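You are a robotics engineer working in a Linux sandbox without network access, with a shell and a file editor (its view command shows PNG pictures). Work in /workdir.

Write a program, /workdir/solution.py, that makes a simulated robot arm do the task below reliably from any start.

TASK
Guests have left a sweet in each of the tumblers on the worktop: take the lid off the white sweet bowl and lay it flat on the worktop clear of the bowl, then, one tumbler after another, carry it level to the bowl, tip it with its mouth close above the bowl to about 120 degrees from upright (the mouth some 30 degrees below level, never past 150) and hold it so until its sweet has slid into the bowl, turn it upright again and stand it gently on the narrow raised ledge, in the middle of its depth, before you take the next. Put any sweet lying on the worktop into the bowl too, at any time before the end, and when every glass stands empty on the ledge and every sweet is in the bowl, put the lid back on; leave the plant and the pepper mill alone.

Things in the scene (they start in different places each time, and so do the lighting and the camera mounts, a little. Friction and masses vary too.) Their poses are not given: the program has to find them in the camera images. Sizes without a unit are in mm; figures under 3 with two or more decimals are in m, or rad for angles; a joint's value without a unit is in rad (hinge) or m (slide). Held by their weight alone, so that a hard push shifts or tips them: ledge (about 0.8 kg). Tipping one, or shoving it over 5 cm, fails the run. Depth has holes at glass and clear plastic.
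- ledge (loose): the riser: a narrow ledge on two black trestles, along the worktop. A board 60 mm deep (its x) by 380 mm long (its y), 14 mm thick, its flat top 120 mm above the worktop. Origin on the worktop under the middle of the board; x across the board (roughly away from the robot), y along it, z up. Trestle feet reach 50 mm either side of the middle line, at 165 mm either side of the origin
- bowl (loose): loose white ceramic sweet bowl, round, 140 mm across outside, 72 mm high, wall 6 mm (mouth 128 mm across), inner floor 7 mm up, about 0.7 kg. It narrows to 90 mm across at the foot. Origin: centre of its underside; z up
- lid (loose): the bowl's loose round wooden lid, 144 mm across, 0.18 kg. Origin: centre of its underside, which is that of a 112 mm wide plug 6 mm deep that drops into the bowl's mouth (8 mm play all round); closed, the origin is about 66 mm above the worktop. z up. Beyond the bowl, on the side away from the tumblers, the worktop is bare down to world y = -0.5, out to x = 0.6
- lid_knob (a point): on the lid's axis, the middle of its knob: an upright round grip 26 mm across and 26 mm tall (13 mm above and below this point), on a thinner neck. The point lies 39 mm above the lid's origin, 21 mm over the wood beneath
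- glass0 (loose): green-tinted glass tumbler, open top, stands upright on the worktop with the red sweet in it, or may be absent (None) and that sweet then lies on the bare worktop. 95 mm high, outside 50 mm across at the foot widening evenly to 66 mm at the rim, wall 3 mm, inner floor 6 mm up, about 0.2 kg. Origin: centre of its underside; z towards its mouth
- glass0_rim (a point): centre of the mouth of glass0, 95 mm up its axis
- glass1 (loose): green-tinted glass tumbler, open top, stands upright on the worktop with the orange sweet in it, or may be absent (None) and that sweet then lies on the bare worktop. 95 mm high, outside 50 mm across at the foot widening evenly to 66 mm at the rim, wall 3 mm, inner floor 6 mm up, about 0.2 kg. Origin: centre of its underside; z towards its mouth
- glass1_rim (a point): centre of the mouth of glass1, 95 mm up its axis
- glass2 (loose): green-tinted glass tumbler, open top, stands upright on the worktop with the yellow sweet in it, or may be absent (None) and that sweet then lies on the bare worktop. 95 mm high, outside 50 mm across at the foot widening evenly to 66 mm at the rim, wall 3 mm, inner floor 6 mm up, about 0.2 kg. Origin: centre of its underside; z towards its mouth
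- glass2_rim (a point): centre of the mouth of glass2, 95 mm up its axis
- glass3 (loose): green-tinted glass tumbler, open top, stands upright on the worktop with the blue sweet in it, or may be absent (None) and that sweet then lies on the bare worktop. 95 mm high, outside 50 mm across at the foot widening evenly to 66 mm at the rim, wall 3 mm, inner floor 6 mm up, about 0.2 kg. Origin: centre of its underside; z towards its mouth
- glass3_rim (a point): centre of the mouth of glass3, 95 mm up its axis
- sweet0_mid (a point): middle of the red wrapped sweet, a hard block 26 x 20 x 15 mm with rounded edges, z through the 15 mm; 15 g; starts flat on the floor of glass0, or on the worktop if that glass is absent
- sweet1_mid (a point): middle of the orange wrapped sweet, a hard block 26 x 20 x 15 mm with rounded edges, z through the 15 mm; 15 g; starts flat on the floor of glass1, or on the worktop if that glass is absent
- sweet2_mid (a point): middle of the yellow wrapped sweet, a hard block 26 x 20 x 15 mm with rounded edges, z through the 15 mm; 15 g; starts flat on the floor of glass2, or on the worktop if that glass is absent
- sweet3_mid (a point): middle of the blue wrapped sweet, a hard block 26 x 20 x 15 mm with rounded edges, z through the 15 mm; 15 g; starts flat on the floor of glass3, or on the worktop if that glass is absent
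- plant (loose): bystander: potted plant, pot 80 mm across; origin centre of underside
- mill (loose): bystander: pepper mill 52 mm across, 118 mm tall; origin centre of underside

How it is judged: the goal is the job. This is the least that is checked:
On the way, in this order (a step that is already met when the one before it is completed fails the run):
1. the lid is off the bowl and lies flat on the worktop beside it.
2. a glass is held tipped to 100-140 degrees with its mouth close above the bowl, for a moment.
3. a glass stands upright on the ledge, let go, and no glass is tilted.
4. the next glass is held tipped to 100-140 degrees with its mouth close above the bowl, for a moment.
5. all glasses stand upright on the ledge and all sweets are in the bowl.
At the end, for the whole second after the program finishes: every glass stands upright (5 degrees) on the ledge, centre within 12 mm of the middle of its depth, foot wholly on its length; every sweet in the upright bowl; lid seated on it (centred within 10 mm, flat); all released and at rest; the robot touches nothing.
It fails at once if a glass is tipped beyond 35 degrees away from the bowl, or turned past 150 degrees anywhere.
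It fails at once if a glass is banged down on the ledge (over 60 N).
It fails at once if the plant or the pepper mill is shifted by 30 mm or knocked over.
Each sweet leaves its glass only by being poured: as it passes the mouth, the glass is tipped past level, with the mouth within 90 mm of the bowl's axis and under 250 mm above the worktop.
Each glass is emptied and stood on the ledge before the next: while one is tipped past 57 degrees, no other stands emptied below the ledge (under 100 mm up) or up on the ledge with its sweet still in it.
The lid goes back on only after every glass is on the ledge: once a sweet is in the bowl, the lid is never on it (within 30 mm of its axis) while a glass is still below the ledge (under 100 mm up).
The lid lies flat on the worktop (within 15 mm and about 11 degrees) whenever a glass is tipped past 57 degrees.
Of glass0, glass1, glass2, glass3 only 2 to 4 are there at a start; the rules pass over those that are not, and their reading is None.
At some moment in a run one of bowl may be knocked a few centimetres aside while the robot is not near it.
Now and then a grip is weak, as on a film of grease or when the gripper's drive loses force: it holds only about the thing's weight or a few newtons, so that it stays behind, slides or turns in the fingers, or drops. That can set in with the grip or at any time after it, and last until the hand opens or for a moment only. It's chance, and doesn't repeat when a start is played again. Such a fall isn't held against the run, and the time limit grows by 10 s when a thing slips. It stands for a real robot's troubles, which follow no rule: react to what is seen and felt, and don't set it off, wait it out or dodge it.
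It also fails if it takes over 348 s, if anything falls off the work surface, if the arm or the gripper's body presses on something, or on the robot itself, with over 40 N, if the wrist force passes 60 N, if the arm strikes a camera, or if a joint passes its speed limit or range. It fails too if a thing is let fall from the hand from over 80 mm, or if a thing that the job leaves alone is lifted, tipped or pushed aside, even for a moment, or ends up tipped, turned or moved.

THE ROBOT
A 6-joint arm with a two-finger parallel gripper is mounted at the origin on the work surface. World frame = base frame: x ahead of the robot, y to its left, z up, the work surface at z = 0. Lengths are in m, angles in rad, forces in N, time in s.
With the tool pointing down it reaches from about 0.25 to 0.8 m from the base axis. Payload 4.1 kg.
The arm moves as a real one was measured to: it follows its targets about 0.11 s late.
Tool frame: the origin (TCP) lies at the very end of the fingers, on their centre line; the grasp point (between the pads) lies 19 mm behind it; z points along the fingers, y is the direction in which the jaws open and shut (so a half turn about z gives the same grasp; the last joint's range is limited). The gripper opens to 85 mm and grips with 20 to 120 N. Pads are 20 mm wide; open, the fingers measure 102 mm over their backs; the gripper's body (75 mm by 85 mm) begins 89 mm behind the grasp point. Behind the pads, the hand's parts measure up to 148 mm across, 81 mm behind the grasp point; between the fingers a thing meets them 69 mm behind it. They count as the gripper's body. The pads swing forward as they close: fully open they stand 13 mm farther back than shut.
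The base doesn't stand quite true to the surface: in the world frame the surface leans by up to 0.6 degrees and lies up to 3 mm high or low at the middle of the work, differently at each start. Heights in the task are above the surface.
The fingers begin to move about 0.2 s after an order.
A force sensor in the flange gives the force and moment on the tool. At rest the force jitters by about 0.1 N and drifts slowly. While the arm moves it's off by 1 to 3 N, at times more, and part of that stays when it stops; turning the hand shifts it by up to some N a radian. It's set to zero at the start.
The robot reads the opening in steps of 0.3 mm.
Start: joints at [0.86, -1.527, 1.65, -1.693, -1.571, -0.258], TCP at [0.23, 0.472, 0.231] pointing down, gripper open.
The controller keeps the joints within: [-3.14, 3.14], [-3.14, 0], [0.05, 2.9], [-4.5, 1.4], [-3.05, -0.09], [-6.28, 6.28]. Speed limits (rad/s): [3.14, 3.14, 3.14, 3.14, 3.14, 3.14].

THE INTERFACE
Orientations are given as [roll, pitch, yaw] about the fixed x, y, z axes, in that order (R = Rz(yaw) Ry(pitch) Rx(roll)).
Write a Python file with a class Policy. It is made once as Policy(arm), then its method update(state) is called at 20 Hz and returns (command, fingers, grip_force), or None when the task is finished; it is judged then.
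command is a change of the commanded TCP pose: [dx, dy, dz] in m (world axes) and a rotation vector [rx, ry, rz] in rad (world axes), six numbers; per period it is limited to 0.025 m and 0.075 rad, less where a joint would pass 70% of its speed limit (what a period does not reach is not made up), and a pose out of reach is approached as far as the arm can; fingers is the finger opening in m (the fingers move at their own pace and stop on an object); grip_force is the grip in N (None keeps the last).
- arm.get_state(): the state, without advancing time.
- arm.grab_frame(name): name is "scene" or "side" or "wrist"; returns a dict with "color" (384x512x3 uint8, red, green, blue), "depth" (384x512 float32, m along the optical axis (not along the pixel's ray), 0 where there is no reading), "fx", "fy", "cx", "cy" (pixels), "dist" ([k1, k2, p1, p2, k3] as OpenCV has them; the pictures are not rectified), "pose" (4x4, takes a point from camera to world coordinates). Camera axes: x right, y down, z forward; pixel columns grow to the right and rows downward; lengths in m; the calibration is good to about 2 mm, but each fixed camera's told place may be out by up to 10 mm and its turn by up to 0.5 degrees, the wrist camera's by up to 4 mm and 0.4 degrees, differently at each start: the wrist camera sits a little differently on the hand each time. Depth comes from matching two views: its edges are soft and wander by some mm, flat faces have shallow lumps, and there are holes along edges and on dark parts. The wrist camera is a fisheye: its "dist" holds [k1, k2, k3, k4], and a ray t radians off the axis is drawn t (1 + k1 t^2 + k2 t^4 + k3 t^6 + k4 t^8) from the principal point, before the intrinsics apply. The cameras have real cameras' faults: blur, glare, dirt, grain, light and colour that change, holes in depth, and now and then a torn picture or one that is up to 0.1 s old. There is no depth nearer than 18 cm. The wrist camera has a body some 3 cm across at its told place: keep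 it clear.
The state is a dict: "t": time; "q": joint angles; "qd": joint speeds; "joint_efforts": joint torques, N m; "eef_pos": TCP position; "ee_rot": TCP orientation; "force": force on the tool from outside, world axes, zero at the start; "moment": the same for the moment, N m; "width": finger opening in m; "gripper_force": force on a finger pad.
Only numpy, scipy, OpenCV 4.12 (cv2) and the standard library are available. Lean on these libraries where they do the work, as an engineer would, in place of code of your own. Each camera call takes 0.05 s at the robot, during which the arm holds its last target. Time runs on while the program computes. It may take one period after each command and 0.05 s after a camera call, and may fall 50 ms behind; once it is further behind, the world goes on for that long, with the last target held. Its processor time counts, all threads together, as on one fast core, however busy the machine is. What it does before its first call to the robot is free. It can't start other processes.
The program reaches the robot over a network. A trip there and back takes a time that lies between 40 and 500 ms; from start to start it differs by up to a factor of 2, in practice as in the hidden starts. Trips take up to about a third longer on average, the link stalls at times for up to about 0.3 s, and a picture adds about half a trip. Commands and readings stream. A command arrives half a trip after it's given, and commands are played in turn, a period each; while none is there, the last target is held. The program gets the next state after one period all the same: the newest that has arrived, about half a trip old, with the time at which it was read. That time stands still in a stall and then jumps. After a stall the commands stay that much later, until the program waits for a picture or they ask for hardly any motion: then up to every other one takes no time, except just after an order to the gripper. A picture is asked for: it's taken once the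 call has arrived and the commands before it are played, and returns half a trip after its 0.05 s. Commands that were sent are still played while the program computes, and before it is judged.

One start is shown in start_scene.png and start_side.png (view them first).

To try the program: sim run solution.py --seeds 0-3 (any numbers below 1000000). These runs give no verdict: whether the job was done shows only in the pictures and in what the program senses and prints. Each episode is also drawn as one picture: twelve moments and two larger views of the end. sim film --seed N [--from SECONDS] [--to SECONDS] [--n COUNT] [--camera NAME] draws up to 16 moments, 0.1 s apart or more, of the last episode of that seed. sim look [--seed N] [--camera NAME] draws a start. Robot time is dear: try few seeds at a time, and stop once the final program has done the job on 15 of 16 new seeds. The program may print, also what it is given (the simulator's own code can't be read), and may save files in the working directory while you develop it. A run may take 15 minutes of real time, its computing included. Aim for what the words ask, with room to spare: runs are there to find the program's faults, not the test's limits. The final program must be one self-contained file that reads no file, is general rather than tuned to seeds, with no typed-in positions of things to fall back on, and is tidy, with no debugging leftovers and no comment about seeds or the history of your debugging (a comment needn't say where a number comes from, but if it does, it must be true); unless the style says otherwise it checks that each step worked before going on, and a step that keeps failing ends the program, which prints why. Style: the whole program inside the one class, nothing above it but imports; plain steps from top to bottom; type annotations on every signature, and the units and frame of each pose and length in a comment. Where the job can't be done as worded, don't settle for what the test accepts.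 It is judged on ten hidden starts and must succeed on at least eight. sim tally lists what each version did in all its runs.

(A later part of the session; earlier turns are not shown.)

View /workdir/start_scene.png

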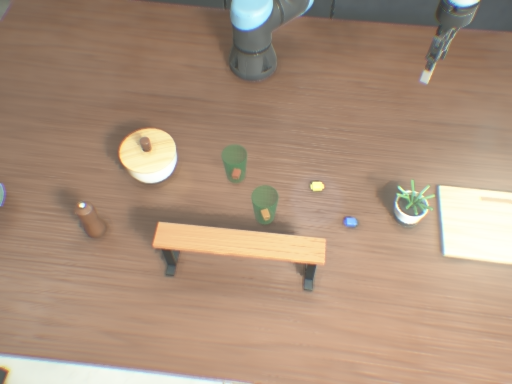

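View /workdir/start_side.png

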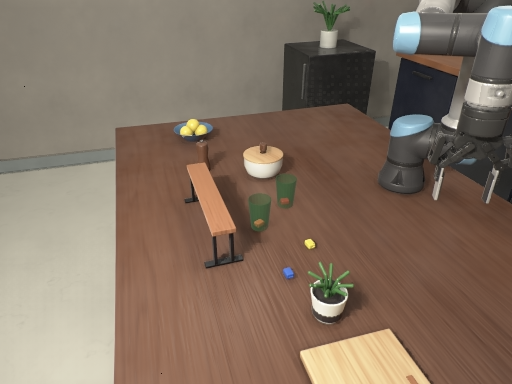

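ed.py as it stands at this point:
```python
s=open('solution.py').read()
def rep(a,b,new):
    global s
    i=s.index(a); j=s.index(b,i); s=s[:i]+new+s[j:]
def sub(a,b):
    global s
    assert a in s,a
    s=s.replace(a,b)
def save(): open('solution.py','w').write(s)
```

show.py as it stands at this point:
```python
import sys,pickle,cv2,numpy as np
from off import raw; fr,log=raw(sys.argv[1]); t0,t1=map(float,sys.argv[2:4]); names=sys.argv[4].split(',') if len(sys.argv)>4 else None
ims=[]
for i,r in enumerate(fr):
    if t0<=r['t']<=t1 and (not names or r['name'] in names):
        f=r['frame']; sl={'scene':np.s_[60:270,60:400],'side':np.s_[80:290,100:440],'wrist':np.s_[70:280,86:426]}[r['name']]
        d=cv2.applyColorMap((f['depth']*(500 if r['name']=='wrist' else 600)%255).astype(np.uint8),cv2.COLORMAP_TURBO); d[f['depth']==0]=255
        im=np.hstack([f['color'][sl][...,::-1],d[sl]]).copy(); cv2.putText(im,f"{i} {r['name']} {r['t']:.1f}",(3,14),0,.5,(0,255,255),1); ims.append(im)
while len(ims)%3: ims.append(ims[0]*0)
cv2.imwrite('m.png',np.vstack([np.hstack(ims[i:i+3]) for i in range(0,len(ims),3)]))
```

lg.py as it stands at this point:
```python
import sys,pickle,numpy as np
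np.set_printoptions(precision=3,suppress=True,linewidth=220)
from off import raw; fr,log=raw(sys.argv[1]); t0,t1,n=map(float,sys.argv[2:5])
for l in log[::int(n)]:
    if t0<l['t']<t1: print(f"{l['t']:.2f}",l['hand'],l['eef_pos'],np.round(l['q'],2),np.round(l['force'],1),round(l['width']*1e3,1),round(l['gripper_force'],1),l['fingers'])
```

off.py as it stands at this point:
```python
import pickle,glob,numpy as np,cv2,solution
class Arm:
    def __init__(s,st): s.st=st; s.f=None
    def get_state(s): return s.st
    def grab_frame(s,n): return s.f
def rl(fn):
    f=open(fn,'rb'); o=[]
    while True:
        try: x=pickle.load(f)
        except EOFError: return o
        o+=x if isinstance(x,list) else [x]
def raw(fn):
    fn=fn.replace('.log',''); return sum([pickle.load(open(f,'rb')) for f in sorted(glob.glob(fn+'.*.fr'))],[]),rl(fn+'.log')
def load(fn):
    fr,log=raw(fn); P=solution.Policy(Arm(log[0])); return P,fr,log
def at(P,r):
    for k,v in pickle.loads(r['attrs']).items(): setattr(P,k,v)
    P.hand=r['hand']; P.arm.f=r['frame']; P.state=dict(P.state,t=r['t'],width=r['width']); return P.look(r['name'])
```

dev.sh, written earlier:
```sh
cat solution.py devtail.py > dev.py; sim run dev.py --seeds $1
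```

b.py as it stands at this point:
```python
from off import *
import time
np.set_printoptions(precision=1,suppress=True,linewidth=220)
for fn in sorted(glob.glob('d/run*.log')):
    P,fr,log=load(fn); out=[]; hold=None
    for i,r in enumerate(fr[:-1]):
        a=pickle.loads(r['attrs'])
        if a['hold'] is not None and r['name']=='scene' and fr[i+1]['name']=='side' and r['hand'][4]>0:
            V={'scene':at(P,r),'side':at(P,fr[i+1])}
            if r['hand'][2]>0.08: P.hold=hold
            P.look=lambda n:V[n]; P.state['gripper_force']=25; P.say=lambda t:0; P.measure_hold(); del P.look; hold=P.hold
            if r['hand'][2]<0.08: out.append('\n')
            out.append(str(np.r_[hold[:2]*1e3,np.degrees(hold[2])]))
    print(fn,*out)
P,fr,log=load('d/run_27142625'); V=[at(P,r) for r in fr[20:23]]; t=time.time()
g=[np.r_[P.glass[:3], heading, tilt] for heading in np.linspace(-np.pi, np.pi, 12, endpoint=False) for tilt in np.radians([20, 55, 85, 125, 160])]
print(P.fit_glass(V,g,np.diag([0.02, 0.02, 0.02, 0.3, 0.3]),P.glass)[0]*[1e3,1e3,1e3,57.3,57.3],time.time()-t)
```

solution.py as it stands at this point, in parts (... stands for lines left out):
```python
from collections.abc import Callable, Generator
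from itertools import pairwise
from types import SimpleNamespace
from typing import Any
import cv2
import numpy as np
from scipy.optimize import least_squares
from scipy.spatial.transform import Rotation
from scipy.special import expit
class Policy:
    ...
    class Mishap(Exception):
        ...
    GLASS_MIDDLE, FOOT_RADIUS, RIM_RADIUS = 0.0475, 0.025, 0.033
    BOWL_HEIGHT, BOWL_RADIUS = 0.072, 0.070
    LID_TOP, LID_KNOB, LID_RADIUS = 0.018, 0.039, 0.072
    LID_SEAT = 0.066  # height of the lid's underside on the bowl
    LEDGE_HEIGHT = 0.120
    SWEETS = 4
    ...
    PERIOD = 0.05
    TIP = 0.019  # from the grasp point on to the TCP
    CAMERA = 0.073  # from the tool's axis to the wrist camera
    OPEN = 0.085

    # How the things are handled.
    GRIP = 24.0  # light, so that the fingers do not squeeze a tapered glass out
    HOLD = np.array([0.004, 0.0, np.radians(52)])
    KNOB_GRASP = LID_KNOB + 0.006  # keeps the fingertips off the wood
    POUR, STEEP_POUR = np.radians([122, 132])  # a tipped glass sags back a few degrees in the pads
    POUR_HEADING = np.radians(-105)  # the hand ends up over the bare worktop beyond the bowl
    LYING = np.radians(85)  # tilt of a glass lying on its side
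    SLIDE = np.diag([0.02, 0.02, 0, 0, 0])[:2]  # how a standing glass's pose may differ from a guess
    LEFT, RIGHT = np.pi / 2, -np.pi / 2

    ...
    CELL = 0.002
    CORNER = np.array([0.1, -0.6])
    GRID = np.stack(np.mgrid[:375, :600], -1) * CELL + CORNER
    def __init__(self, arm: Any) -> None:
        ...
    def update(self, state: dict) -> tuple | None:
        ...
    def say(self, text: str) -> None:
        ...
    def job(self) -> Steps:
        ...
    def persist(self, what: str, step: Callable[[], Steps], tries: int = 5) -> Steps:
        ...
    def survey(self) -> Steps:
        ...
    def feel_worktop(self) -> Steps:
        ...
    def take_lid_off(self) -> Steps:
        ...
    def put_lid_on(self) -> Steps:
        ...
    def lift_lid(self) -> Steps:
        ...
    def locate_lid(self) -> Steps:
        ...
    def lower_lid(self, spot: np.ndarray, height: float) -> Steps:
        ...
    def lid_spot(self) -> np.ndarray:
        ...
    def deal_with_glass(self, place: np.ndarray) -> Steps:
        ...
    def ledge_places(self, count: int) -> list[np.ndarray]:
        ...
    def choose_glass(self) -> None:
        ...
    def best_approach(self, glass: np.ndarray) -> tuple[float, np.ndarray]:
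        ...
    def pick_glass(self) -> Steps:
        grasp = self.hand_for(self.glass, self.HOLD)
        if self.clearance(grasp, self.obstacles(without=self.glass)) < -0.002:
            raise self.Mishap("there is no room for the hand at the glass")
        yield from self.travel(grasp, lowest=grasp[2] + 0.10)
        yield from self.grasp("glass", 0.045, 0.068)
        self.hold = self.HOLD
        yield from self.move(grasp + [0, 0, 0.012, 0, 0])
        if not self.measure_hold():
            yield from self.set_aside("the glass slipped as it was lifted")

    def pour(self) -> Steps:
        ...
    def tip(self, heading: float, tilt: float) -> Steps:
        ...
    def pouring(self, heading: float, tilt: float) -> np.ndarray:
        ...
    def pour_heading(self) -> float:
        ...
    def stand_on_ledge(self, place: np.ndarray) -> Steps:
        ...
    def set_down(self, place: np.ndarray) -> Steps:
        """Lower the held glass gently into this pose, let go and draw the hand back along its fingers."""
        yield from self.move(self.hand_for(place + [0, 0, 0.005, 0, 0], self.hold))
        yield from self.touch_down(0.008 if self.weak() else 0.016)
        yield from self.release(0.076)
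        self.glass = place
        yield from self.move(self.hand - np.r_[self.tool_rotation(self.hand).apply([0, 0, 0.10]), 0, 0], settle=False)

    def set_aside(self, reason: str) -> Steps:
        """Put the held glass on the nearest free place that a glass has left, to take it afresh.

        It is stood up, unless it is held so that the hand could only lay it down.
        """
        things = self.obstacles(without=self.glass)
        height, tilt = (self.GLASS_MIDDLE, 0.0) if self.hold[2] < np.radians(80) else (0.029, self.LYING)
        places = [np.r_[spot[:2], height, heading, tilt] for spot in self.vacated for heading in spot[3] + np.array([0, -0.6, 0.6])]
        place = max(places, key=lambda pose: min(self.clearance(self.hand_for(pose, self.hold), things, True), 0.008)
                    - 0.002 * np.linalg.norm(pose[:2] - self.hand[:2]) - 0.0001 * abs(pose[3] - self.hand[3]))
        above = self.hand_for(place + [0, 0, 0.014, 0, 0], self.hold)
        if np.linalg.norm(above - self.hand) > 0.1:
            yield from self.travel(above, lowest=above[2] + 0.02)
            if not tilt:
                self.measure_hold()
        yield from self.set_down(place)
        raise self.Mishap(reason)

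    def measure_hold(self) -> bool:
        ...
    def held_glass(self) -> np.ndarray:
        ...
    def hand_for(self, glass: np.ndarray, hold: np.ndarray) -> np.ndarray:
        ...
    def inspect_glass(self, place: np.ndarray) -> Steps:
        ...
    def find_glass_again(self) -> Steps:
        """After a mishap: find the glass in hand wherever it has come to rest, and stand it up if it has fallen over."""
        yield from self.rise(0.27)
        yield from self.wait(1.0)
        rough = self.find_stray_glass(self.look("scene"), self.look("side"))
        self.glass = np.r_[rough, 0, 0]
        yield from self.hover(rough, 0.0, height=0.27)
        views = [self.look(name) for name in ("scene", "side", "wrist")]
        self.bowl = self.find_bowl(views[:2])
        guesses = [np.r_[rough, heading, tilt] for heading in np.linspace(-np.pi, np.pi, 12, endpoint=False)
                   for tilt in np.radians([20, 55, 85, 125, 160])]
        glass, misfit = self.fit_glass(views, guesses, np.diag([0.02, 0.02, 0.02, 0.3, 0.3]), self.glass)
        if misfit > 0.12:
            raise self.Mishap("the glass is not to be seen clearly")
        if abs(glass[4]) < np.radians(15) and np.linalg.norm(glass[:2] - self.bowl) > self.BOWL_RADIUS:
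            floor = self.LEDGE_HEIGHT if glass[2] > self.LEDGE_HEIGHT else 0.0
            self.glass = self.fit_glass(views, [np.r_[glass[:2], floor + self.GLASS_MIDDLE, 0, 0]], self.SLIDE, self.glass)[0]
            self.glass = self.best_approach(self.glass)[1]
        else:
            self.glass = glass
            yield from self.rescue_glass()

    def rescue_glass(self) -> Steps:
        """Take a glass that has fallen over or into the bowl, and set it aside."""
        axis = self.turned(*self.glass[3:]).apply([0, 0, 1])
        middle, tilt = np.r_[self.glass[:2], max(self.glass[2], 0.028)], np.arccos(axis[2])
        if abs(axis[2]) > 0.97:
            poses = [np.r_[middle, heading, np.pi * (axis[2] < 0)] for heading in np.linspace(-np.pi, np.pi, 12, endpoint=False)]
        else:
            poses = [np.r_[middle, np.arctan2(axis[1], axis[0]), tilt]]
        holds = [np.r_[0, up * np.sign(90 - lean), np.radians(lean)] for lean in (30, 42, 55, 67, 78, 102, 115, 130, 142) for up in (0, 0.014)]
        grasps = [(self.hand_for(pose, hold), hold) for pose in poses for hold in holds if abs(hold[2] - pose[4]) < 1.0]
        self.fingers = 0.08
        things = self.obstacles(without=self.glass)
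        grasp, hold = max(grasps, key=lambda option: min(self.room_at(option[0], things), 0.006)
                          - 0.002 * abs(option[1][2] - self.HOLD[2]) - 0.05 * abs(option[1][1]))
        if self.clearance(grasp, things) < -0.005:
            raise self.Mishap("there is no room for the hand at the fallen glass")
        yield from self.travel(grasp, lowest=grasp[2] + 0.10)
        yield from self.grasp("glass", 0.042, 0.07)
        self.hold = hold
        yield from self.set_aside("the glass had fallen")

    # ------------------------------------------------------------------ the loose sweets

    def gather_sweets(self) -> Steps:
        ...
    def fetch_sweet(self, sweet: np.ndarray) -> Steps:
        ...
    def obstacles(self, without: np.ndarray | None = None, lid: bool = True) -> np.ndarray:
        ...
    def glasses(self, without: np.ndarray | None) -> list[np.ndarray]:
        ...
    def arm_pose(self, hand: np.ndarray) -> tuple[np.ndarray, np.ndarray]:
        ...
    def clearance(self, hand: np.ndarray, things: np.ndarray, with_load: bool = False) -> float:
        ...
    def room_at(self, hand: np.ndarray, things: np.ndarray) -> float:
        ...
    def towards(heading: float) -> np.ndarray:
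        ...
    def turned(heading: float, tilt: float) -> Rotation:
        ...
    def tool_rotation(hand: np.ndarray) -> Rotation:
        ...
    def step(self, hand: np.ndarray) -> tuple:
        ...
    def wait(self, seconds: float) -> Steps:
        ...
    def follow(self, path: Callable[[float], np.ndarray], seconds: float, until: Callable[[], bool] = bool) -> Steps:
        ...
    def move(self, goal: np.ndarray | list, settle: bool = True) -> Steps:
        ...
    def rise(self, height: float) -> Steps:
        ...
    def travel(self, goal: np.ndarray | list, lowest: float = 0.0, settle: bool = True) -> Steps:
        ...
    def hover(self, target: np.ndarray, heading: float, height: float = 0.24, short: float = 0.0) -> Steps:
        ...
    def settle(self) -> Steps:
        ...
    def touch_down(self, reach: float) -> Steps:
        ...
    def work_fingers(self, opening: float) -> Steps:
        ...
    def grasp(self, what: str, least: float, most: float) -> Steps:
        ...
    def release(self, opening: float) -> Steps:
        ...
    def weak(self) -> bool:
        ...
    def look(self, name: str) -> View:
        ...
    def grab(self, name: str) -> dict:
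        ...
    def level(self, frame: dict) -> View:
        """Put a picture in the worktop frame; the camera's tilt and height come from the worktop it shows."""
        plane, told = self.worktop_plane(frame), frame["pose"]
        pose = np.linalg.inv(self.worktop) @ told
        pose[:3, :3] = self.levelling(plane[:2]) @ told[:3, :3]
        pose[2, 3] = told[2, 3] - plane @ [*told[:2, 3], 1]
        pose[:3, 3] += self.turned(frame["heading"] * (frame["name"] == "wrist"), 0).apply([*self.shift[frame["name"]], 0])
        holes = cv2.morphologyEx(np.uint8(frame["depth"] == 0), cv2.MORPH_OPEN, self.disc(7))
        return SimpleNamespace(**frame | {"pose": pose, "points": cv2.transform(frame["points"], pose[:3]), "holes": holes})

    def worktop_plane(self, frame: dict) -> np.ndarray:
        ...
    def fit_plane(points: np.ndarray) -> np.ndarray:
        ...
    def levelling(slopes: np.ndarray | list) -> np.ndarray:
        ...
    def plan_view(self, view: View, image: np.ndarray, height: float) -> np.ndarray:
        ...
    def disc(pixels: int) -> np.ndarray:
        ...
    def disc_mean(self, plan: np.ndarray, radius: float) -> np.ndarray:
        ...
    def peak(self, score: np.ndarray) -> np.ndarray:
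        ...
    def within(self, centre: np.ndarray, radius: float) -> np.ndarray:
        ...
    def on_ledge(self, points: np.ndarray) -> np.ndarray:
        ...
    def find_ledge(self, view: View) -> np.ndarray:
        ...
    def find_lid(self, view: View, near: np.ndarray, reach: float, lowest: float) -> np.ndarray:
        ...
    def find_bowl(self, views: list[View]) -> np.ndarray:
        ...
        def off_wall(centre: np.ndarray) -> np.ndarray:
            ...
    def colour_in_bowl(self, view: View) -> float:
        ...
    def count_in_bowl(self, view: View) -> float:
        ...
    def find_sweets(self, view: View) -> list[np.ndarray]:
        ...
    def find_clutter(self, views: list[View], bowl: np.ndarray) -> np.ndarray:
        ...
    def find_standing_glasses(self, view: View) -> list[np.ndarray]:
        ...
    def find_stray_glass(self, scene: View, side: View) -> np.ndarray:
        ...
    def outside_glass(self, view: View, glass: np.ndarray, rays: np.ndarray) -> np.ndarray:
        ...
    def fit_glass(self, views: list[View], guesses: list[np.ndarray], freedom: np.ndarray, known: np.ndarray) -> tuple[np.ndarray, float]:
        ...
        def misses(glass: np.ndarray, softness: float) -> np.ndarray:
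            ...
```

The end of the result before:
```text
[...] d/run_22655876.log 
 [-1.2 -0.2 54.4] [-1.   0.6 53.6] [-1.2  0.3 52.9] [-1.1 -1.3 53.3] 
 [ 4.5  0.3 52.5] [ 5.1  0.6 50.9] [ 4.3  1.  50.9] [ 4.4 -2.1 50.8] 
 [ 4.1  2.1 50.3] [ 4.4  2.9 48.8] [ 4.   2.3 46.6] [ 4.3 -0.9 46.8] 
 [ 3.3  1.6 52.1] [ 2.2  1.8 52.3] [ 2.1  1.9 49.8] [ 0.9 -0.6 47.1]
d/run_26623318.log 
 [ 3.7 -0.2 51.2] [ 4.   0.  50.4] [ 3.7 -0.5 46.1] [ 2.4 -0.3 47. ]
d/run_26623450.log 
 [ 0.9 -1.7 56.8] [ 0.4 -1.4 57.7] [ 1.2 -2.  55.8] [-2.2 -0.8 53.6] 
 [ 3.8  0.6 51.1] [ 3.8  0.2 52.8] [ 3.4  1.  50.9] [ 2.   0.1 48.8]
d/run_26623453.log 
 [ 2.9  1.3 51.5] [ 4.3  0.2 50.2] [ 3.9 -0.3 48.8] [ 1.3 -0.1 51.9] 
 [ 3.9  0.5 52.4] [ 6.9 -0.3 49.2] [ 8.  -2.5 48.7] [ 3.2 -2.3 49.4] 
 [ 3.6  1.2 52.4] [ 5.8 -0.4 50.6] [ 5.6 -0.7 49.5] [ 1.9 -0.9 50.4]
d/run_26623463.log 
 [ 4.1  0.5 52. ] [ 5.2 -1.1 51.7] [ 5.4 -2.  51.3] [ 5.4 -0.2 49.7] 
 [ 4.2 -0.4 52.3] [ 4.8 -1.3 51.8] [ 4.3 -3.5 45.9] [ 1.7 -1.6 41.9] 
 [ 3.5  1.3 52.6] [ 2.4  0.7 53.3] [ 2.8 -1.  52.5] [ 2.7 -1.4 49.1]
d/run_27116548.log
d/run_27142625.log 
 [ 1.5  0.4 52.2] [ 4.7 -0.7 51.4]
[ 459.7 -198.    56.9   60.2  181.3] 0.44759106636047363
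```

```bash
cd /workdir; python3 - <<'E'
from ed import *
sub('''            yield from self.set_aside("the glass slipped as it was lifted")''','''            yield from self.set_down(self.glass)
            raise self.Mishap("the glass slipped as it was lifted")''')
sub('''        self.hold = hold
        yield from self.set_aside("the glass had fallen")''','''        self.hold = hold
        upright = np.r_[grasp[:2], grasp[2] + 0.11, self.POUR_HEADING, hold[2]]
        if hold[2] < self.MOST_LEAN and self.room_at(upright, things) > 0.02:
            yield from self.travel(upright)
        yield from self.set_aside("the glass had fallen")''')
sub("into the bowl, and set it aside","into the bowl, turn it up where it is if possible, and set it aside")
sub("if self.hold[2] < np.radians(80) else","if self.hold[2] < self.MOST_LEAN else")
sub("    KNOB_GRASP =","    MOST_LEAN = np.radians(80)  # with more, the hand meets the worktop before the glass stands on it\n    KNOB_GRASP =")
save()
E
cat > mk.sh <<'E'
(cat solution.py devtail.py; echo "FAULTS=$2"; cat inj.py) > $1
E
sh mk.sh f1.py '["s.hold is None and 0.005<d<0.1","s.hold is not None and s.hand[2]>0.11 and 0.2<d<0.3 and not s.poured"]'
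sh mk.sh f2.py '["s.hold is not None and s.hand[4]<-0.9","s.hold is None and s.least_width<0.01 and s.hand[2]>0.1"]'
sim run f1.py --seeds 11-11 > o1.txt; sim run f2.py --seeds 12-12 >o2.txt; cat o1.txt o2.txt
```

```text
seed 11: ran (193.92 s, 1.2 s of it while the program computed)
  peaks (forces smoothed over 0.04 s; joint_speed as a share of its limit): {'wrist_N': 14.97, 'joint_speed': 0.48}
  printed:
    d/run_27323377
      15.2 s  found 2 glasses
      15.2 s  done: survey the worktop
      19.7 s     touch True after 2.3
      20.0 s  done: feel for the worktop
      26.1 s     INJECT s.hold is None and 0.005<d<0.1
      26.5 s     weak True w 27.8 f 0.0
      27.2 s  mishap: the thing in the hand has slipped out
      27.2 s     weak False w 8.7 f 0.0
      43.8 s     touch True after 4.2
      46.2 s     lid [ 0.6  1.8 -1.1] 0.10
      46.2 s  the bowl has moved
      46.2 s  done: take the lid off
      46.2 s     pick [ 0.447  0.014  0.048 -1.92   0.   ] gap 0.065
      57.4 s     hold 3.4 -0.3 50.7 mis 0.006 w 59.1 f 25.9 True
      60.1 s     hold 3.2 0.1 51.3 mis 0.017 w 59.1 f 25.9 True
      64.8 s  the sweet is in the bowl
      68.4 s     hold 3.4 -0.5 49.5 mis 0.009 w 59.1 f 25.9 True
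      72.8 s     hold 1.3 -0.1 49.4 mis 0.017 w 59.1 f 25.9 True
      75.7 s     touch True after 4.9
      79.5 s     placed [1.3 1.7] mis 0.010
      79.5 s  done: empty a glass and stand it on the ledge
      79.5 s     pick [0.526 0.332 0.048 0.175 0.   ] gap 0.035
      85.0 s     hold 3.7 0.1 52.5 mis 0.006 w 58.9 f 26.7 True
      87.3 s     INJECT s.hold is not None and s.hand[2]>0.11 and 0.2<d<0.3 and not s.poured
      87.7 s     weak True w 62.5 f 0.0
      88.4 s  mishap: the thing in the hand has slipped out
      88.4 s     weak False w 39.1 f 0.0
      94.2 s     stray [ 0.534  0.006  0.028 -1.     1.508] 0.009
     103.4 s     hold 1.3 2.2 77.3 mis 0.006 w 58.9 f 26.3 False
     105.3 s     weak True w 59.1 f 13.4
     106.9 s     weak False w 57.8 f 30.9
     107.0 s     touch True after 7.8
     108.3 s  mishap: the glass had fallen
     115.5 s     stray [ 0.446  0.013  0.049 -2.174  0.025] 0.021
     115.5 s     pick [ 0.446  0.013  0.048 -1.92   0.   ] gap 0.066
     122.5 s     hold 3.5 -0.3 50.6 mis 0.005 w 59.4 f 26.0 True
     125.3 s     hold 4.3 -0.6 50.1 mis 0.006 w 59.4 f 26.0 True
     129.9 s  the sweet is in the bowl
     133.4 s     hold 3.6 -0.7 45.9 mis 0.009 w 59.4 f 26.0 True
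     138.2 s     hold 1.9 -0.9 46.5 mis 0.011 w 59.4 f 26.0 True
     141.2 s     touch True after 5.0
     145.0 s     placed [1.6 2.3] mis 0.006
     145.0 s  done: empty a glass and stand it on the ledge
     173.4 s     count 3.99
     173.4 s  done: gather the loose sweets
     189.9 s     touch True after 9.1
     192.3 s     lid [ 0.2  0.1 -1. ] 0.06
     192.3 s  done: put the lid back on
seed 11 drawn, picture: /workdir/pics/film_24_11.png
1 run
seed 12: stopped at 101.71 s: the force at the wrist passed 60 N (101.71 s, 1.07 s of it while the program computed)
  peaks (forces smoothed over 0.04 s; joint_speed as a share of its limit): {'wrist_N': 60.55, 'joint_speed': 0.48}
  printed:
    d/run_27537425
      16.0 s  the bowl has moved
      21.9 s  found 3 glasses
      21.9 s  done: survey the worktop
      31.8 s     touch True after 6.5
      32.0 s  done: feel for the worktop
      43.3 s     touch True after 4.4
      45.8 s     lid [ 0.4 -0.1 -1.3] 0.08
      45.8 s  done: take the lid off
      45.8 s     pick [ 0.428  0.013  0.048 -1.047  0.   ] gap 0.038
      55.3 s     hold 3.1 -0.5 51.8 mis 0.007 w 58.9 f 26.0 True
      58.5 s     hold 5.8 -0.3 51.2 mis 0.022 w 58.9 f 26.0 True
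      61.6 s     INJECT s.hold is not None and s.hand[4]<-0.9
      62.0 s     weak True w 61.2 f 0.3
      62.8 s  mishap: the thing in the hand has slipped out
      62.8 s     weak False w 24.2 f 0.0
      68.5 s     stray [ 0.466 -0.212  0.043 -2.156  1.449] 0.006
      80.2 s     hold -4.4 4.3 66.4 mis 0.007 w 57.3 f 26.8 True
      83.2 s     touch True after 4.4
      84.7 s  mishap: the glass had fallen
      91.5 s     stray [ 0.428  0.014  0.058 -2.168  3.079] 0.040
seed 12 drawn, picture: /workdir/pics/film_25_12.png
1 run
```

```bash
cd /workdir; python3 show.py d/run_27537425 68 102; sim film --seed 12 --from 72 --to 101.7 --n 16 --camera side;  python3 lg.py d/run_27537425 99.5 102 4
```

View /workdir/m.png

View /workdir/pics/film_24_11.png

```text
picture: /workdir/pics/part_4_12.png
99.58 [ 0.428  0.013  0.063 -1.749  0.407] [0.43  0.017 0.044] [-0.44 -1.63  2.29 -2.22 -1.36  1.47] [ 0.6  1.7 22.4] 60.7 28.9 0.0
99.78 [ 0.428  0.013  0.063 -1.698  0.596] [0.429 0.013 0.044] [-0.26 -1.58  2.23 -2.23 -1.61  1.59] [ 1.9  5.5 30.6] 60.7 26.1 0.0
99.97 [ 0.428  0.013  0.063 -1.663  0.725] [0.428 0.008 0.045] [-0.09 -1.51  2.18 -2.21 -1.85  1.7 ] [ 2.2  4.2 31.3] 60.4 18.2 0.0
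100.17 [ 0.428  0.013  0.063 -1.648  0.783] [0.428 0.004 0.047] [ 0.04 -1.43  2.15 -2.19 -2.06  1.79] [ 2.4  8.  36.3] 60.1 18.0 0.0
100.36 [ 0.428  0.013  0.055 -1.647  0.785] [0.427 0.002 0.047] [ 0.12 -1.37  2.13 -2.16 -2.2   1.86] [1.  3.4 7.5] 59.6 23.7 0.0
100.58 [ 0.428  0.013  0.043 -1.647  0.785] [0.427 0.    0.048] [ 0.17 -1.33  2.13 -2.14 -2.31  1.92] [1.5 2.2 2.5] 59.6 24.1 0.0
100.78 [ 0.428  0.013  0.043 -1.647  0.785] [ 0.427 -0.     0.047] [ 0.18 -1.31  2.12 -2.13 -2.33  1.93] [0.5 2.5 6. ] 59.6 24.1 0.0
100.97 [ 0.428  0.013  0.043 -1.647  0.785] [ 0.427 -0.     0.034] [ 0.18 -1.28  2.14 -2.17 -2.33  1.93] [1.2 2.1 0.7] 57.3 24.8 0.0
101.17 [ 0.428  0.013  0.043 -1.647  0.785] [ 0.427 -0.     0.029] [ 0.18 -1.27  2.14 -2.19 -2.33  1.93] [1.3 1.5 2.3] 57.1 24.8 0.0
101.38 [ 0.428  0.013  0.035 -1.647  0.785] [ 0.427 -0.     0.029] [ 0.18 -1.27  2.14 -2.19 -2.33  1.93] [0.9 1.4 2.1] 57.1 24.9 0.0
101.58 [ 0.428  0.013  0.034 -1.647  0.785] [ 0.427 -0.001  0.027] [ 0.18 -1.27  2.14 -2.19 -2.33  1.93] [-3.3  3.7 24.6] 57.1 26.8 0.0
```

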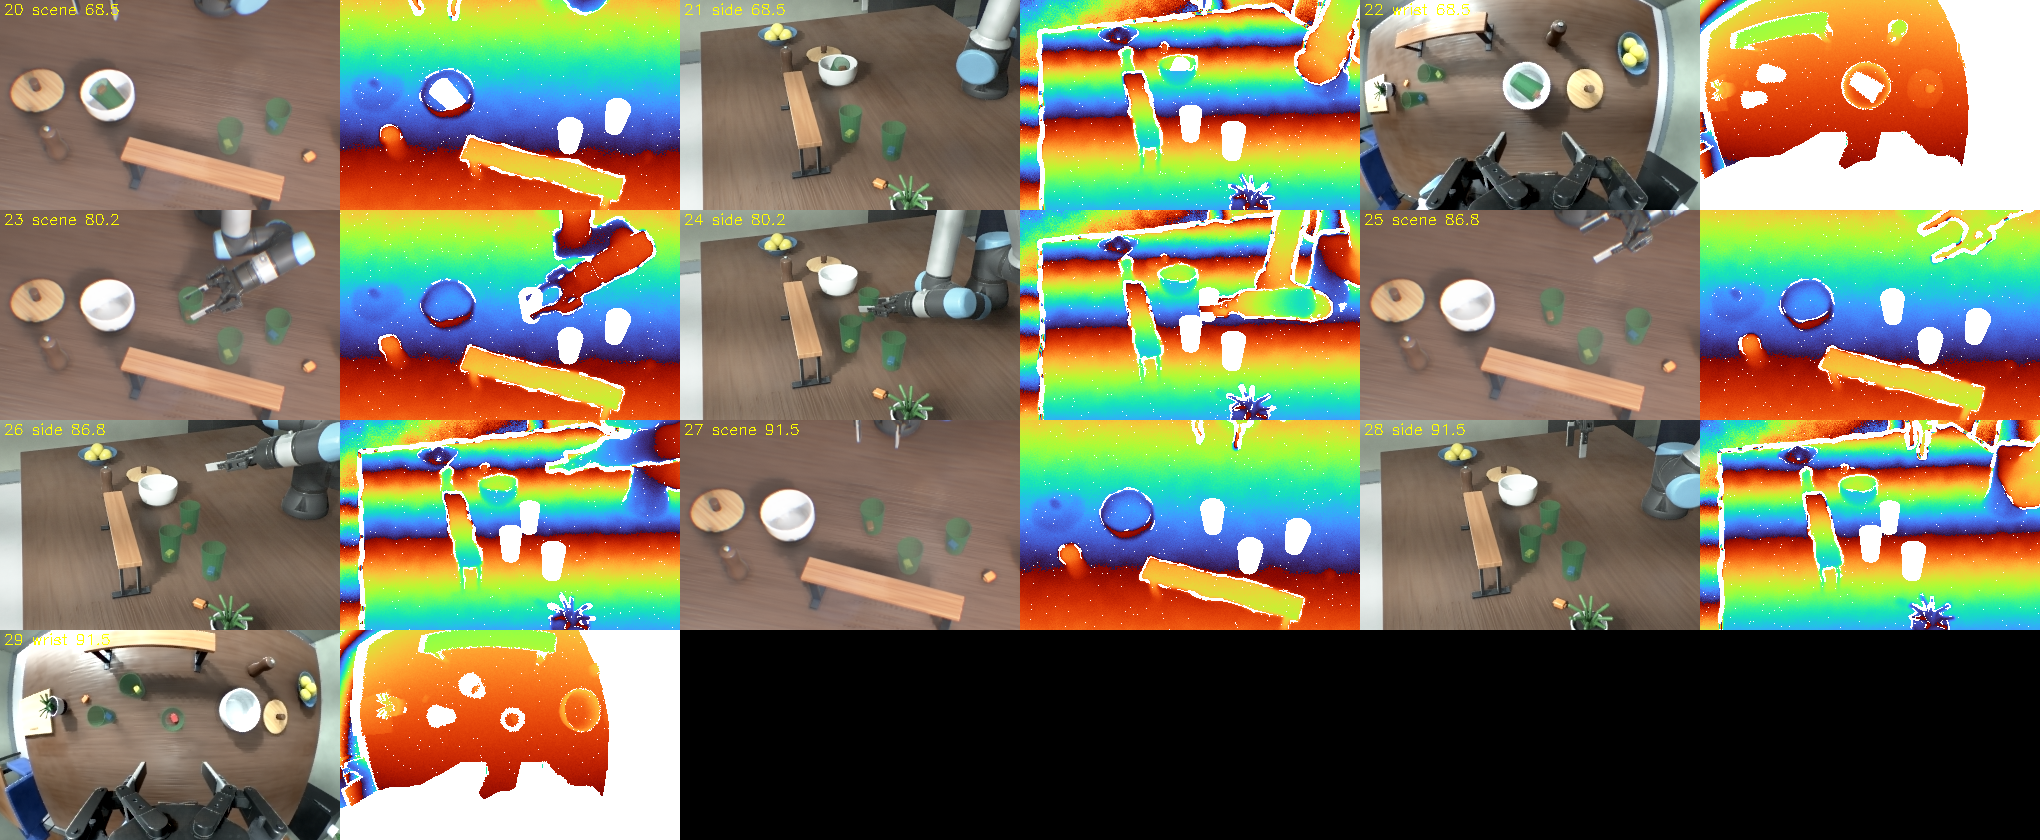

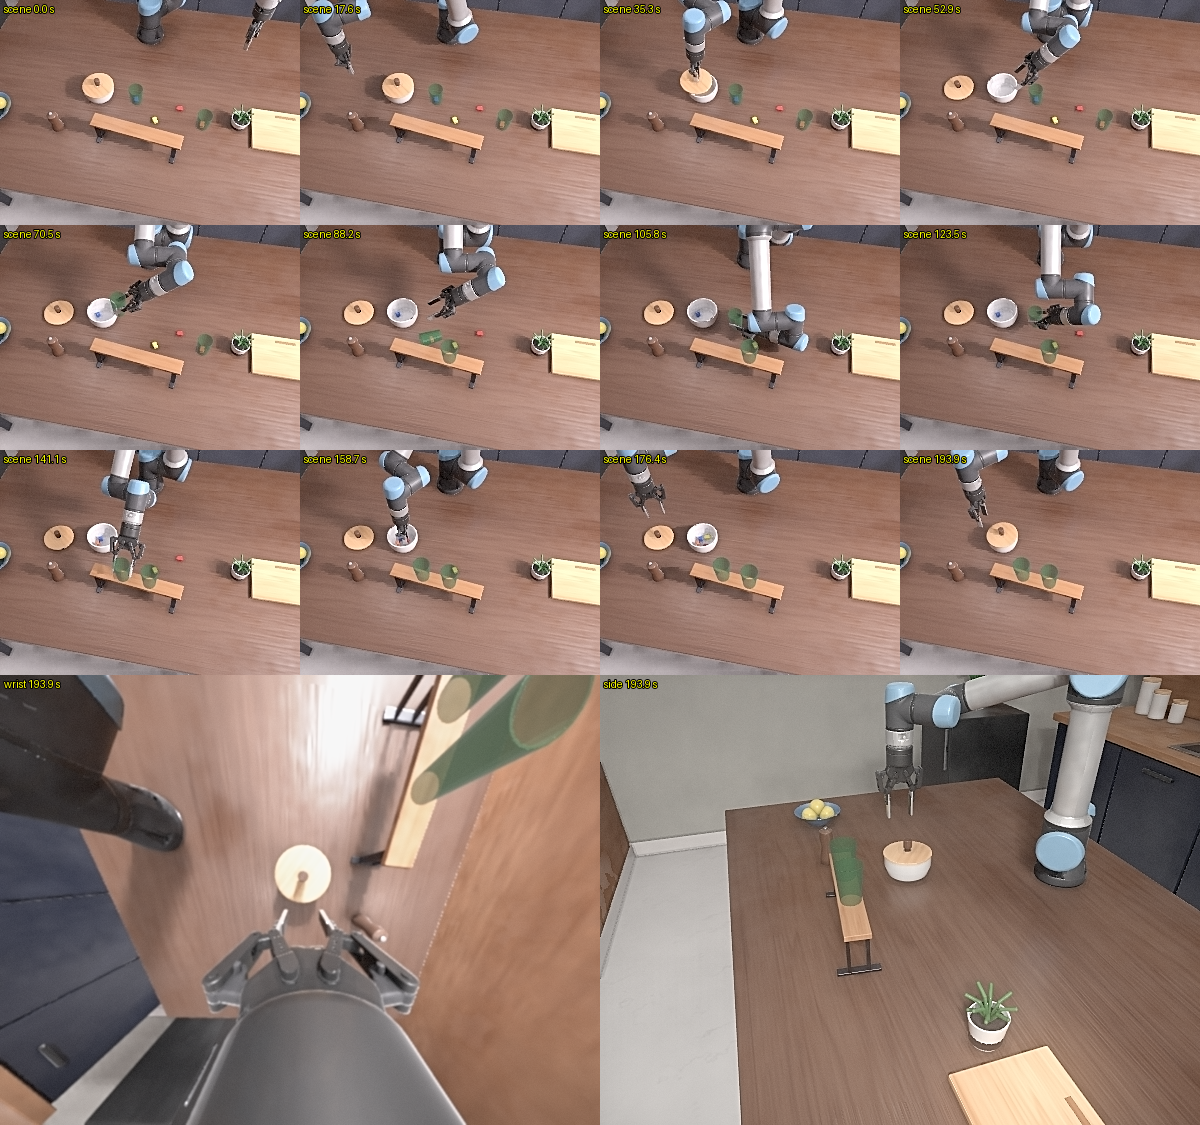

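```bash
cd /workdir; python3 - <<'E'
from ed import *
sub('''        holes = cv2.morphologyEx(np.uint8(frame["depth"] == 0), cv2.MORPH_OPEN, self.disc(7))
''','''        # Glass-sized holes in the depth, taking in the floor of a glass, which gives depth through its mouth.
        _, labels, stats, _ = cv2.connectedComponentsWithStats(np.uint8(frame["depth"] > 0), connectivity=4)
        holes = cv2.morphologyEx(np.uint8((labels == 0) | (stats[labels, cv2.CC_STAT_AREA] < 500)), cv2.MORPH_OPEN, self.disc(7))
''')
sub("self.travel(above, lowest=above[2] + 0.02)","self.travel(above, lowest=0.1)")
sub('''        yield from self.move(self.hand_for(place + [0, 0, 0.005, 0, 0], self.hold))
        yield from self.touch_down(0.008 if self.weak() else 0.016)''','''        margin = 0.013 if place[4] else 0.005
        yield from self.move(self.hand_for(place + [0, 0, margin, 0, 0], self.hold))
        yield from self.touch_down(margin + (0.003 if self.weak() else 0.011))''')
rep("        guesses = [np.r_[rough, heading, tilt]","    def rescue_glass(",'''        floor = self.LEDGE_HEIGHT if rough[2] > self.LEDGE_HEIGHT else 0.0
        standing, misfit = self.fit_glass(views, [np.r_[rough[:2], floor + self.GLASS_MIDDLE, 0, 0]], self.SLIDE, self.glass)
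        guesses = [np.r_[rough, heading, tilt] for heading in np.linspace(-np.pi, np.pi, 12, endpoint=False)
                   for tilt in np.radians([20, 55, 85, 125, 160])]
        fallen, fallen_misfit = self.fit_glass(views, guesses, np.diag([0.02, 0.02, 0.02, 0.3, 0.3]), self.glass)
        if min(misfit, fallen_misfit) > 0.12:
            raise self.Mishap("the glass is not to be seen clearly")
        upright = misfit < fallen_misfit + 0.01 or abs(fallen[4]) < np.radians(12)
        if upright and np.linalg.norm(standing[:2] - self.bowl) > self.BOWL_RADIUS:
            self.glass = standing
            self.glass = self.best_approach(standing)[1]
        else:
            self.glass = fallen
            yield from self.rescue_glass()

''')
save()
E
cat > b.py <<'E'
from off import *
np.set_printoptions(precision=1,suppress=True,linewidth=220)
for fn in ('d/run_27142625','d/run_27537425','d/run_27323377'):
  P,fr,log=load(fn)
  for i,r in enumerate(fr):
    if r['name']=='wrist' and abs(r['hand'][2]-.27)<.005 and fr[i-1]['name']=='side':
        V=[at(P,r) for r in fr[i-2:i+1]]; rough=P.glass[:3]
        g=[np.r_[rough, heading, tilt] for heading in np.linspace(-np.pi, np.pi, 12, endpoint=False) for tilt in np.radians([20, 55, 85, 125, 160])]
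        a=P.fit_glass(V,g,np.diag([0.02, 0.02, 0.02, 0.3, 0.3]),P.glass); b=P.fit_glass(V,[np.r_[rough[:2],.0475,0,0]],P.SLIDE,P.glass)
        print(r['t'],rough*1e3,a[0]*[1e3,1e3,1e3,57.3,57.3],round(a[1],3),b[0][:2]*1e3,round(b[1],3))
E
python3 b.py
sh mk.sh f2.py '["s.hold is not None and s.hand[4]<-1.15","s.hold is None and s.least_width<0.01 and s.hand[2]>0.1"]'
sim run f2.py --seeds 12-12 | grep -v "hold"; sh dev.sh 20-23 > o.txt; grep -v "touch\|pick \[" o.txt
```

```text
68.725 [ 466. -192.   70.] [ 465.5 -194.8   62.6   57.   179.8] 0.098 [ 466.1 -193.6] 0.136
71.95 [ 466. -192.   70.] [ 460.3 -196.3   58.4   61.4  181.1] 0.051 [ 455.9 -195.9] 0.08
75.0417 [ 466. -192.   70.] [ 460.  -197.4   57.7   58.9  181.4] 0.051 [ 454.9 -198. ] 0.084
78.125 [ 466. -192.   70.] [ 460.  -196.7   58.1   62.4  181.2] 0.052 [ 454.9 -197.2] 0.086
68.475 [ 454.  -230.    47.5] [ 464.8 -213.6   45.8 -125.    84.1] 0.035 [ 460.8 -215. ] 0.139
91.4583 [426.  12.  70.] [ 427.    12.9   58.3 -146.6  172. ] 0.036 [427.4  12.5] 0.01
94.2 [542.  -6.  30.] [534.1   5.6  27.7 -57.3  86.4] 0.009 [545.3   2.7] 0.202
115.4667 [446.  18.  30.] [ 446.4   13.1   48.8 -124.6    2.1] 0.009 [445.7  12.4] 0.01
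seed 12: ran (123.81 s, 1.16 s of it while the program computed)
  peaks (forces smoothed over 0.04 s; joint_speed as a share of its limit): {'wrist_N': 13.61, 'joint_speed': 0.48}
  printed:
    d/run_27683716
      16.0 s  the bowl has moved
      21.9 s  found 3 glasses
      21.9 s  done: survey the worktop
      31.8 s     touch True after 6.5
      32.0 s  done: feel for the worktop
      43.3 s     touch True after 4.4
      45.8 s     lid [ 0.4 -0.1 -1.3] 0.08
      45.8 s  done: take the lid off
      45.8 s     pick [ 0.428  0.013  0.048 -1.047  0.   ] gap 0.038
      62.4 s     weak True w 60.1 f 5.8
      63.1 s  mishap: the thing in the hand has slipped out
      63.1 s     weak False w 40.3 f 0.0
      69.0 s     stray [ 0.465 -0.215  0.041 -2.091  1.435] 0.005
      83.5 s     touch True after 3.5
      85.3 s  mishap: the glass had fallen
      92.5 s     stray [ 0.428  0.013  0.059 -3.115  3.007] 0.038
      92.5 s     pick [ 0.427  0.013  0.048 -1.047  0.   ] gap 0.038
     122.3 s  stopped: the arm did not reach its target
seed 12 drawn, picture: /workdir/pics/film_26_12.png
1 run
seed 20: ran (189.56 s, 0.5 s of it while the program computed)
  peaks (forces smoothed over 0.04 s; joint_speed as a share of its limit): {'wrist_N': 11.46, 'joint_speed': 0.49}
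  printed:
    d/run_27819342
      15.5 s  found 4 glasses
      15.5 s  done: survey the worktop
      22.4 s  done: feel for the worktop
      35.6 s     lid [ 1.1  0.1 -1.3] 0.09
      35.6 s  done: take the lid off
      44.8 s     hold 3.7 0.1 49.9 mis 0.059 w 59.4 f 26.2 True
      47.9 s     hold 3.8 1.1 52.1 mis 0.048 w 59.4 f 26.2 True
      52.6 s  the sweet is in the bowl
      56.1 s     hold 3.8 -0.7 49.9 mis 0.048 w 59.4 f 25.9 True
      60.6 s     hold 2.2 1.9 47.8 mis 0.033 w 59.4 f 26.0 True
      67.6 s     placed [ 0.8 -1.7] mis 0.004
      67.6 s  done: empty a glass and stand it on the ledge
      73.7 s     hold 0.7 -0.2 54.3 mis 0.006 w 57.3 f 28.8 True
      77.6 s     hold 2.6 -2.2 55.3 mis 0.100 w 57.3 f 28.8 True
      87.7 s     hold 3.7 -3.7 54.9 mis 0.103 w 57.3 f 28.4 True
      92.4 s     hold 0.8 -0.8 53.0 mis 0.019 w 57.3 f 28.4 True
      99.4 s     placed [ 1.  -1.5] mis 0.004
      99.4 s  done: empty a glass and stand it on the ledge
     105.0 s     hold 2.8 0.3 52.0 mis 0.035 w 58.3 f 26.9 True
     108.5 s     hold 4.5 -1.3 51.5 mis 0.009 w 58.3 f 26.9 True
     118.7 s     hold 5.2 -2.0 51.6 mis 0.013 w 58.3 f 25.9 True
     123.4 s     hold 2.6 -4.9 50.7 mis 0.062 w 58.3 f 25.9 True
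     129.2 s     placed [-1.  -1.1] mis 0.006
     129.2 s  done: empty a glass and stand it on the ledge
     135.1 s     hold 0.9 -0.1 53.5 mis 0.072 w 56.5 f 31.7 True
     140.1 s     hold 0.8 -3.1 56.8 mis 0.081 w 56.5 f 31.7 True
     150.4 s     hold 0.1 -4.0 53.4 mis 0.018 w 56.5 f 31.0 True
     156.1 s     hold -2.4 -4.7 47.4 mis 0.088 w 56.5 f 31.0 True
     162.2 s     placed [-2.3 -1.6] mis 0.005
     162.2 s  done: empty a glass and stand it on the ledge
     169.2 s     count 4.06
     169.2 s  done: gather the loose sweets
     187.9 s     lid [ 0.3  0.3 -1.5] 0.20
     187.9 s  done: put the lid back on
seed 21: ran (121.78 s, 0.35 s of it while the program computed)
  peaks (forces smoothed over 0.04 s; joint_speed as a share of its limit): {'wrist_N': 12.54, 'joint_speed': 0.49}
  printed:
    d/run_27819448
      15.3 s  found 2 glasses
      15.3 s  done: survey the worktop
      21.9 s  done: feel for the worktop
      34.8 s     lid [ 1.1 -0.1 -1.3] 0.18
      34.8 s  the bowl has moved
      34.8 s  done: take the lid off
      45.5 s     hold 3.6 0.1 51.6 mis 0.031 w 59.1 f 25.9 True
      49.1 s     hold 4.2 0.1 51.7 mis 0.014 w 59.1 f 25.9 True
      59.1 s     hold 3.8 -0.6 49.9 mis 0.007 w 59.1 f 25.9 True
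      63.5 s     hold 3.1 -3.9 43.8 mis 0.109 w 59.1 f 25.9 True
      69.0 s     placed [-0.4  0.1] mis 0.006
      69.0 s  done: empty a glass and stand it on the ledge
      75.6 s     hold 0.8 -0.6 53.3 mis 0.028 w 58.3 f 28.0 True
      78.6 s     hold 1.2 -0.2 54.1 mis 0.031 w 58.3 f 28.0 True
      83.3 s  the sweet is in the bowl
      86.8 s     hold 0.5 -0.9 46.2 mis 0.012 w 58.3 f 26.5 True
      91.4 s     hold -2.6 -1.4 45.1 mis 0.024 w 58.3 f 26.5 True
      97.8 s     placed [0.5 1.5] mis 0.005
      97.8 s  done: empty a glass and stand it on the ledge
     102.9 s  mishap: there is no room for the hand at a sweet
     105.8 s  mishap: there is no room for the hand at a sweet
     108.6 s  mishap: there is no room for the hand at a sweet
     111.5 s  mishap: there is no room for the hand at a sweet
     114.4 s  mishap: there is no room for the hand at a sweet
     117.2 s  mishap: there is no room for the hand at a sweet
     120.1 s  mishap: there is no room for the hand at a sweet
     120.1 s  stopped: could not gather the loose sweets in 7 tries
seed 22: ran (194.91 s, 0.55 s of it while the program computed)
  peaks (forces smoothed over 0.04 s; joint_speed as a share of its limit): {'wrist_N': 11.49, 'joint_speed': 0.48}
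  printed:
    d/run_27819380
      15.9 s  found 4 glasses
      15.9 s  done: survey the worktop
      20.6 s  done: feel for the worktop
      34.1 s     lid [ 1.2 -0.3 -1.2] 0.13
      34.1 s  done: take the lid off
      44.6 s     hold 3.5 -0.4 52.3 mis 0.010 w 58.1 f 26.6 True
      48.7 s     hold 6.1 0.1 51.5 mis 0.009 w 58.1 f 26.6 True
      53.6 s  the sweet is in the bowl
      57.2 s     hold 6.5 -1.4 51.2 mis 0.052 w 58.1 f 26.2 True
      61.9 s     hold 6.2 -2.1 48.4 mis 0.078 w 58.1 f 26.2 True
      68.4 s     placed [0.1 0.4] mis 0.006
      68.4 s  done: empty a glass and stand it on the ledge
      75.2 s     hold 4.0 -1.2 52.1 mis 0.006 w 58.1 f 25.9 True
      78.6 s     hold 5.8 -2.2 50.8 mis 0.028 w 58.1 f 25.9 True
      83.5 s  the sweet is in the bowl
      87.2 s     hold 5.7 -2.1 50.6 mis 0.031 w 57.8 f 26.0 True
      92.1 s     hold 3.3 -0.1 50.5 mis 0.021 w 57.8 f 26.0 True
      99.5 s     placed [0.8 1.3] mis 0.005
      99.5 s  done: empty a glass and stand it on the ledge
     106.5 s     hold 4.7 -1.2 50.5 mis 0.064 w 59.4 f 26.0 True
     109.6 s     hold 6.1 -0.9 50.9 mis 0.016 w 59.4 f 26.0 True
     120.1 s     hold 5.2 -2.3 46.3 mis 0.065 w 59.1 f 26.0 True
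     125.3 s     hold 2.3 -1.2 46.1 mis 0.016 w 59.1 f 26.0 True
     132.2 s     placed [0.6 1.3] mis 0.005
     132.2 s  done: empty a glass and stand it on the ledge
     138.2 s     hold 2.8 -0.3 52.6 mis 0.006 w 58.3 f 27.8 True
     143.3 s     hold 4.7 0.1 51.3 mis 0.027 w 58.3 f 27.8 True
     153.9 s     hold 4.9 -2.3 49.4 mis 0.012 w 58.3 f 26.3 True
     159.6 s     hold 2.7 -0.7 47.9 mis 0.015 w 58.3 f 26.3 True
     166.4 s     placed [0.7 2.5] mis 0.005
     166.4 s  done: empty a glass and stand it on the ledge
     173.2 s     count 3.87
     173.2 s  done: gather the loose sweets
     193.1 s     lid [ 0.3  0.6 -0.8] 0.12
     193.1 s  done: put the lid back on
seed 23: ran (161.68 s, 0.32 s of it while the program computed)
  peaks (forces smoothed over 0.04 s; joint_speed as a share of its limit): {'wrist_N': 14.01, 'joint_speed': 0.49}
  printed:
    d/run_27819439
      16.2 s  found 2 glasses
      16.2 s  done: survey the worktop
      24.5 s  done: feel for the worktop
      38.6 s     lid [ 0.9  0.2 -1.3] 0.16
      38.6 s  the bowl has moved
      38.6 s  done: take the lid off
      49.8 s     hold 4.7 -0.5 51.1 mis 0.060 w 58.1 f 25.9 True
      53.7 s     hold 5.0 -1.2 50.1 mis 0.061 w 58.1 f 25.9 True
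      58.5 s  the sweet is in the bowl
      62.3 s     hold 4.6 -3.0 49.4 mis 0.010 w 57.8 f 26.0 True
      66.8 s     hold 1.6 -0.6 50.3 mis 0.032 w 57.8 f 26.0 True
      74.3 s     placed [-0.3 -0.1] mis 0.005
      74.3 s  done: empty a glass and stand it on the ledge
      80.7 s     hold 1.1 0.1 52.7 mis 0.044 w 57.1 f 32.1 True
      85.3 s     hold 1.8 -2.9 53.4 mis 0.036 w 57.1 f 32.1 True
      96.0 s     hold 2.5 -3.6 53.5 mis 0.043 w 57.1 f 32.1 True
     101.2 s     hold -1.3 -2.7 54.2 mis 0.024 w 57.1 f 32.1 True
     108.4 s     placed [-2.   0.6] mis 0.006
     108.4 s  done: empty a glass and stand it on the ledge
     139.4 s     count 4.64
     139.4 s  done: gather the loose sweets
     159.9 s     lid [ 0.2  0.1 -1.4] 0.15
     159.9 s  done: put the lid back on
seed 20 drawn, picture: /workdir/pics/film_30_20.png
seed 21 drawn, picture: /workdir/pics/film_30_21.png
seed 22 drawn, picture: /workdir/pics/film_30_22.png
seed 23 drawn, picture: /workdir/pics/film_30_23.png
4 run
```

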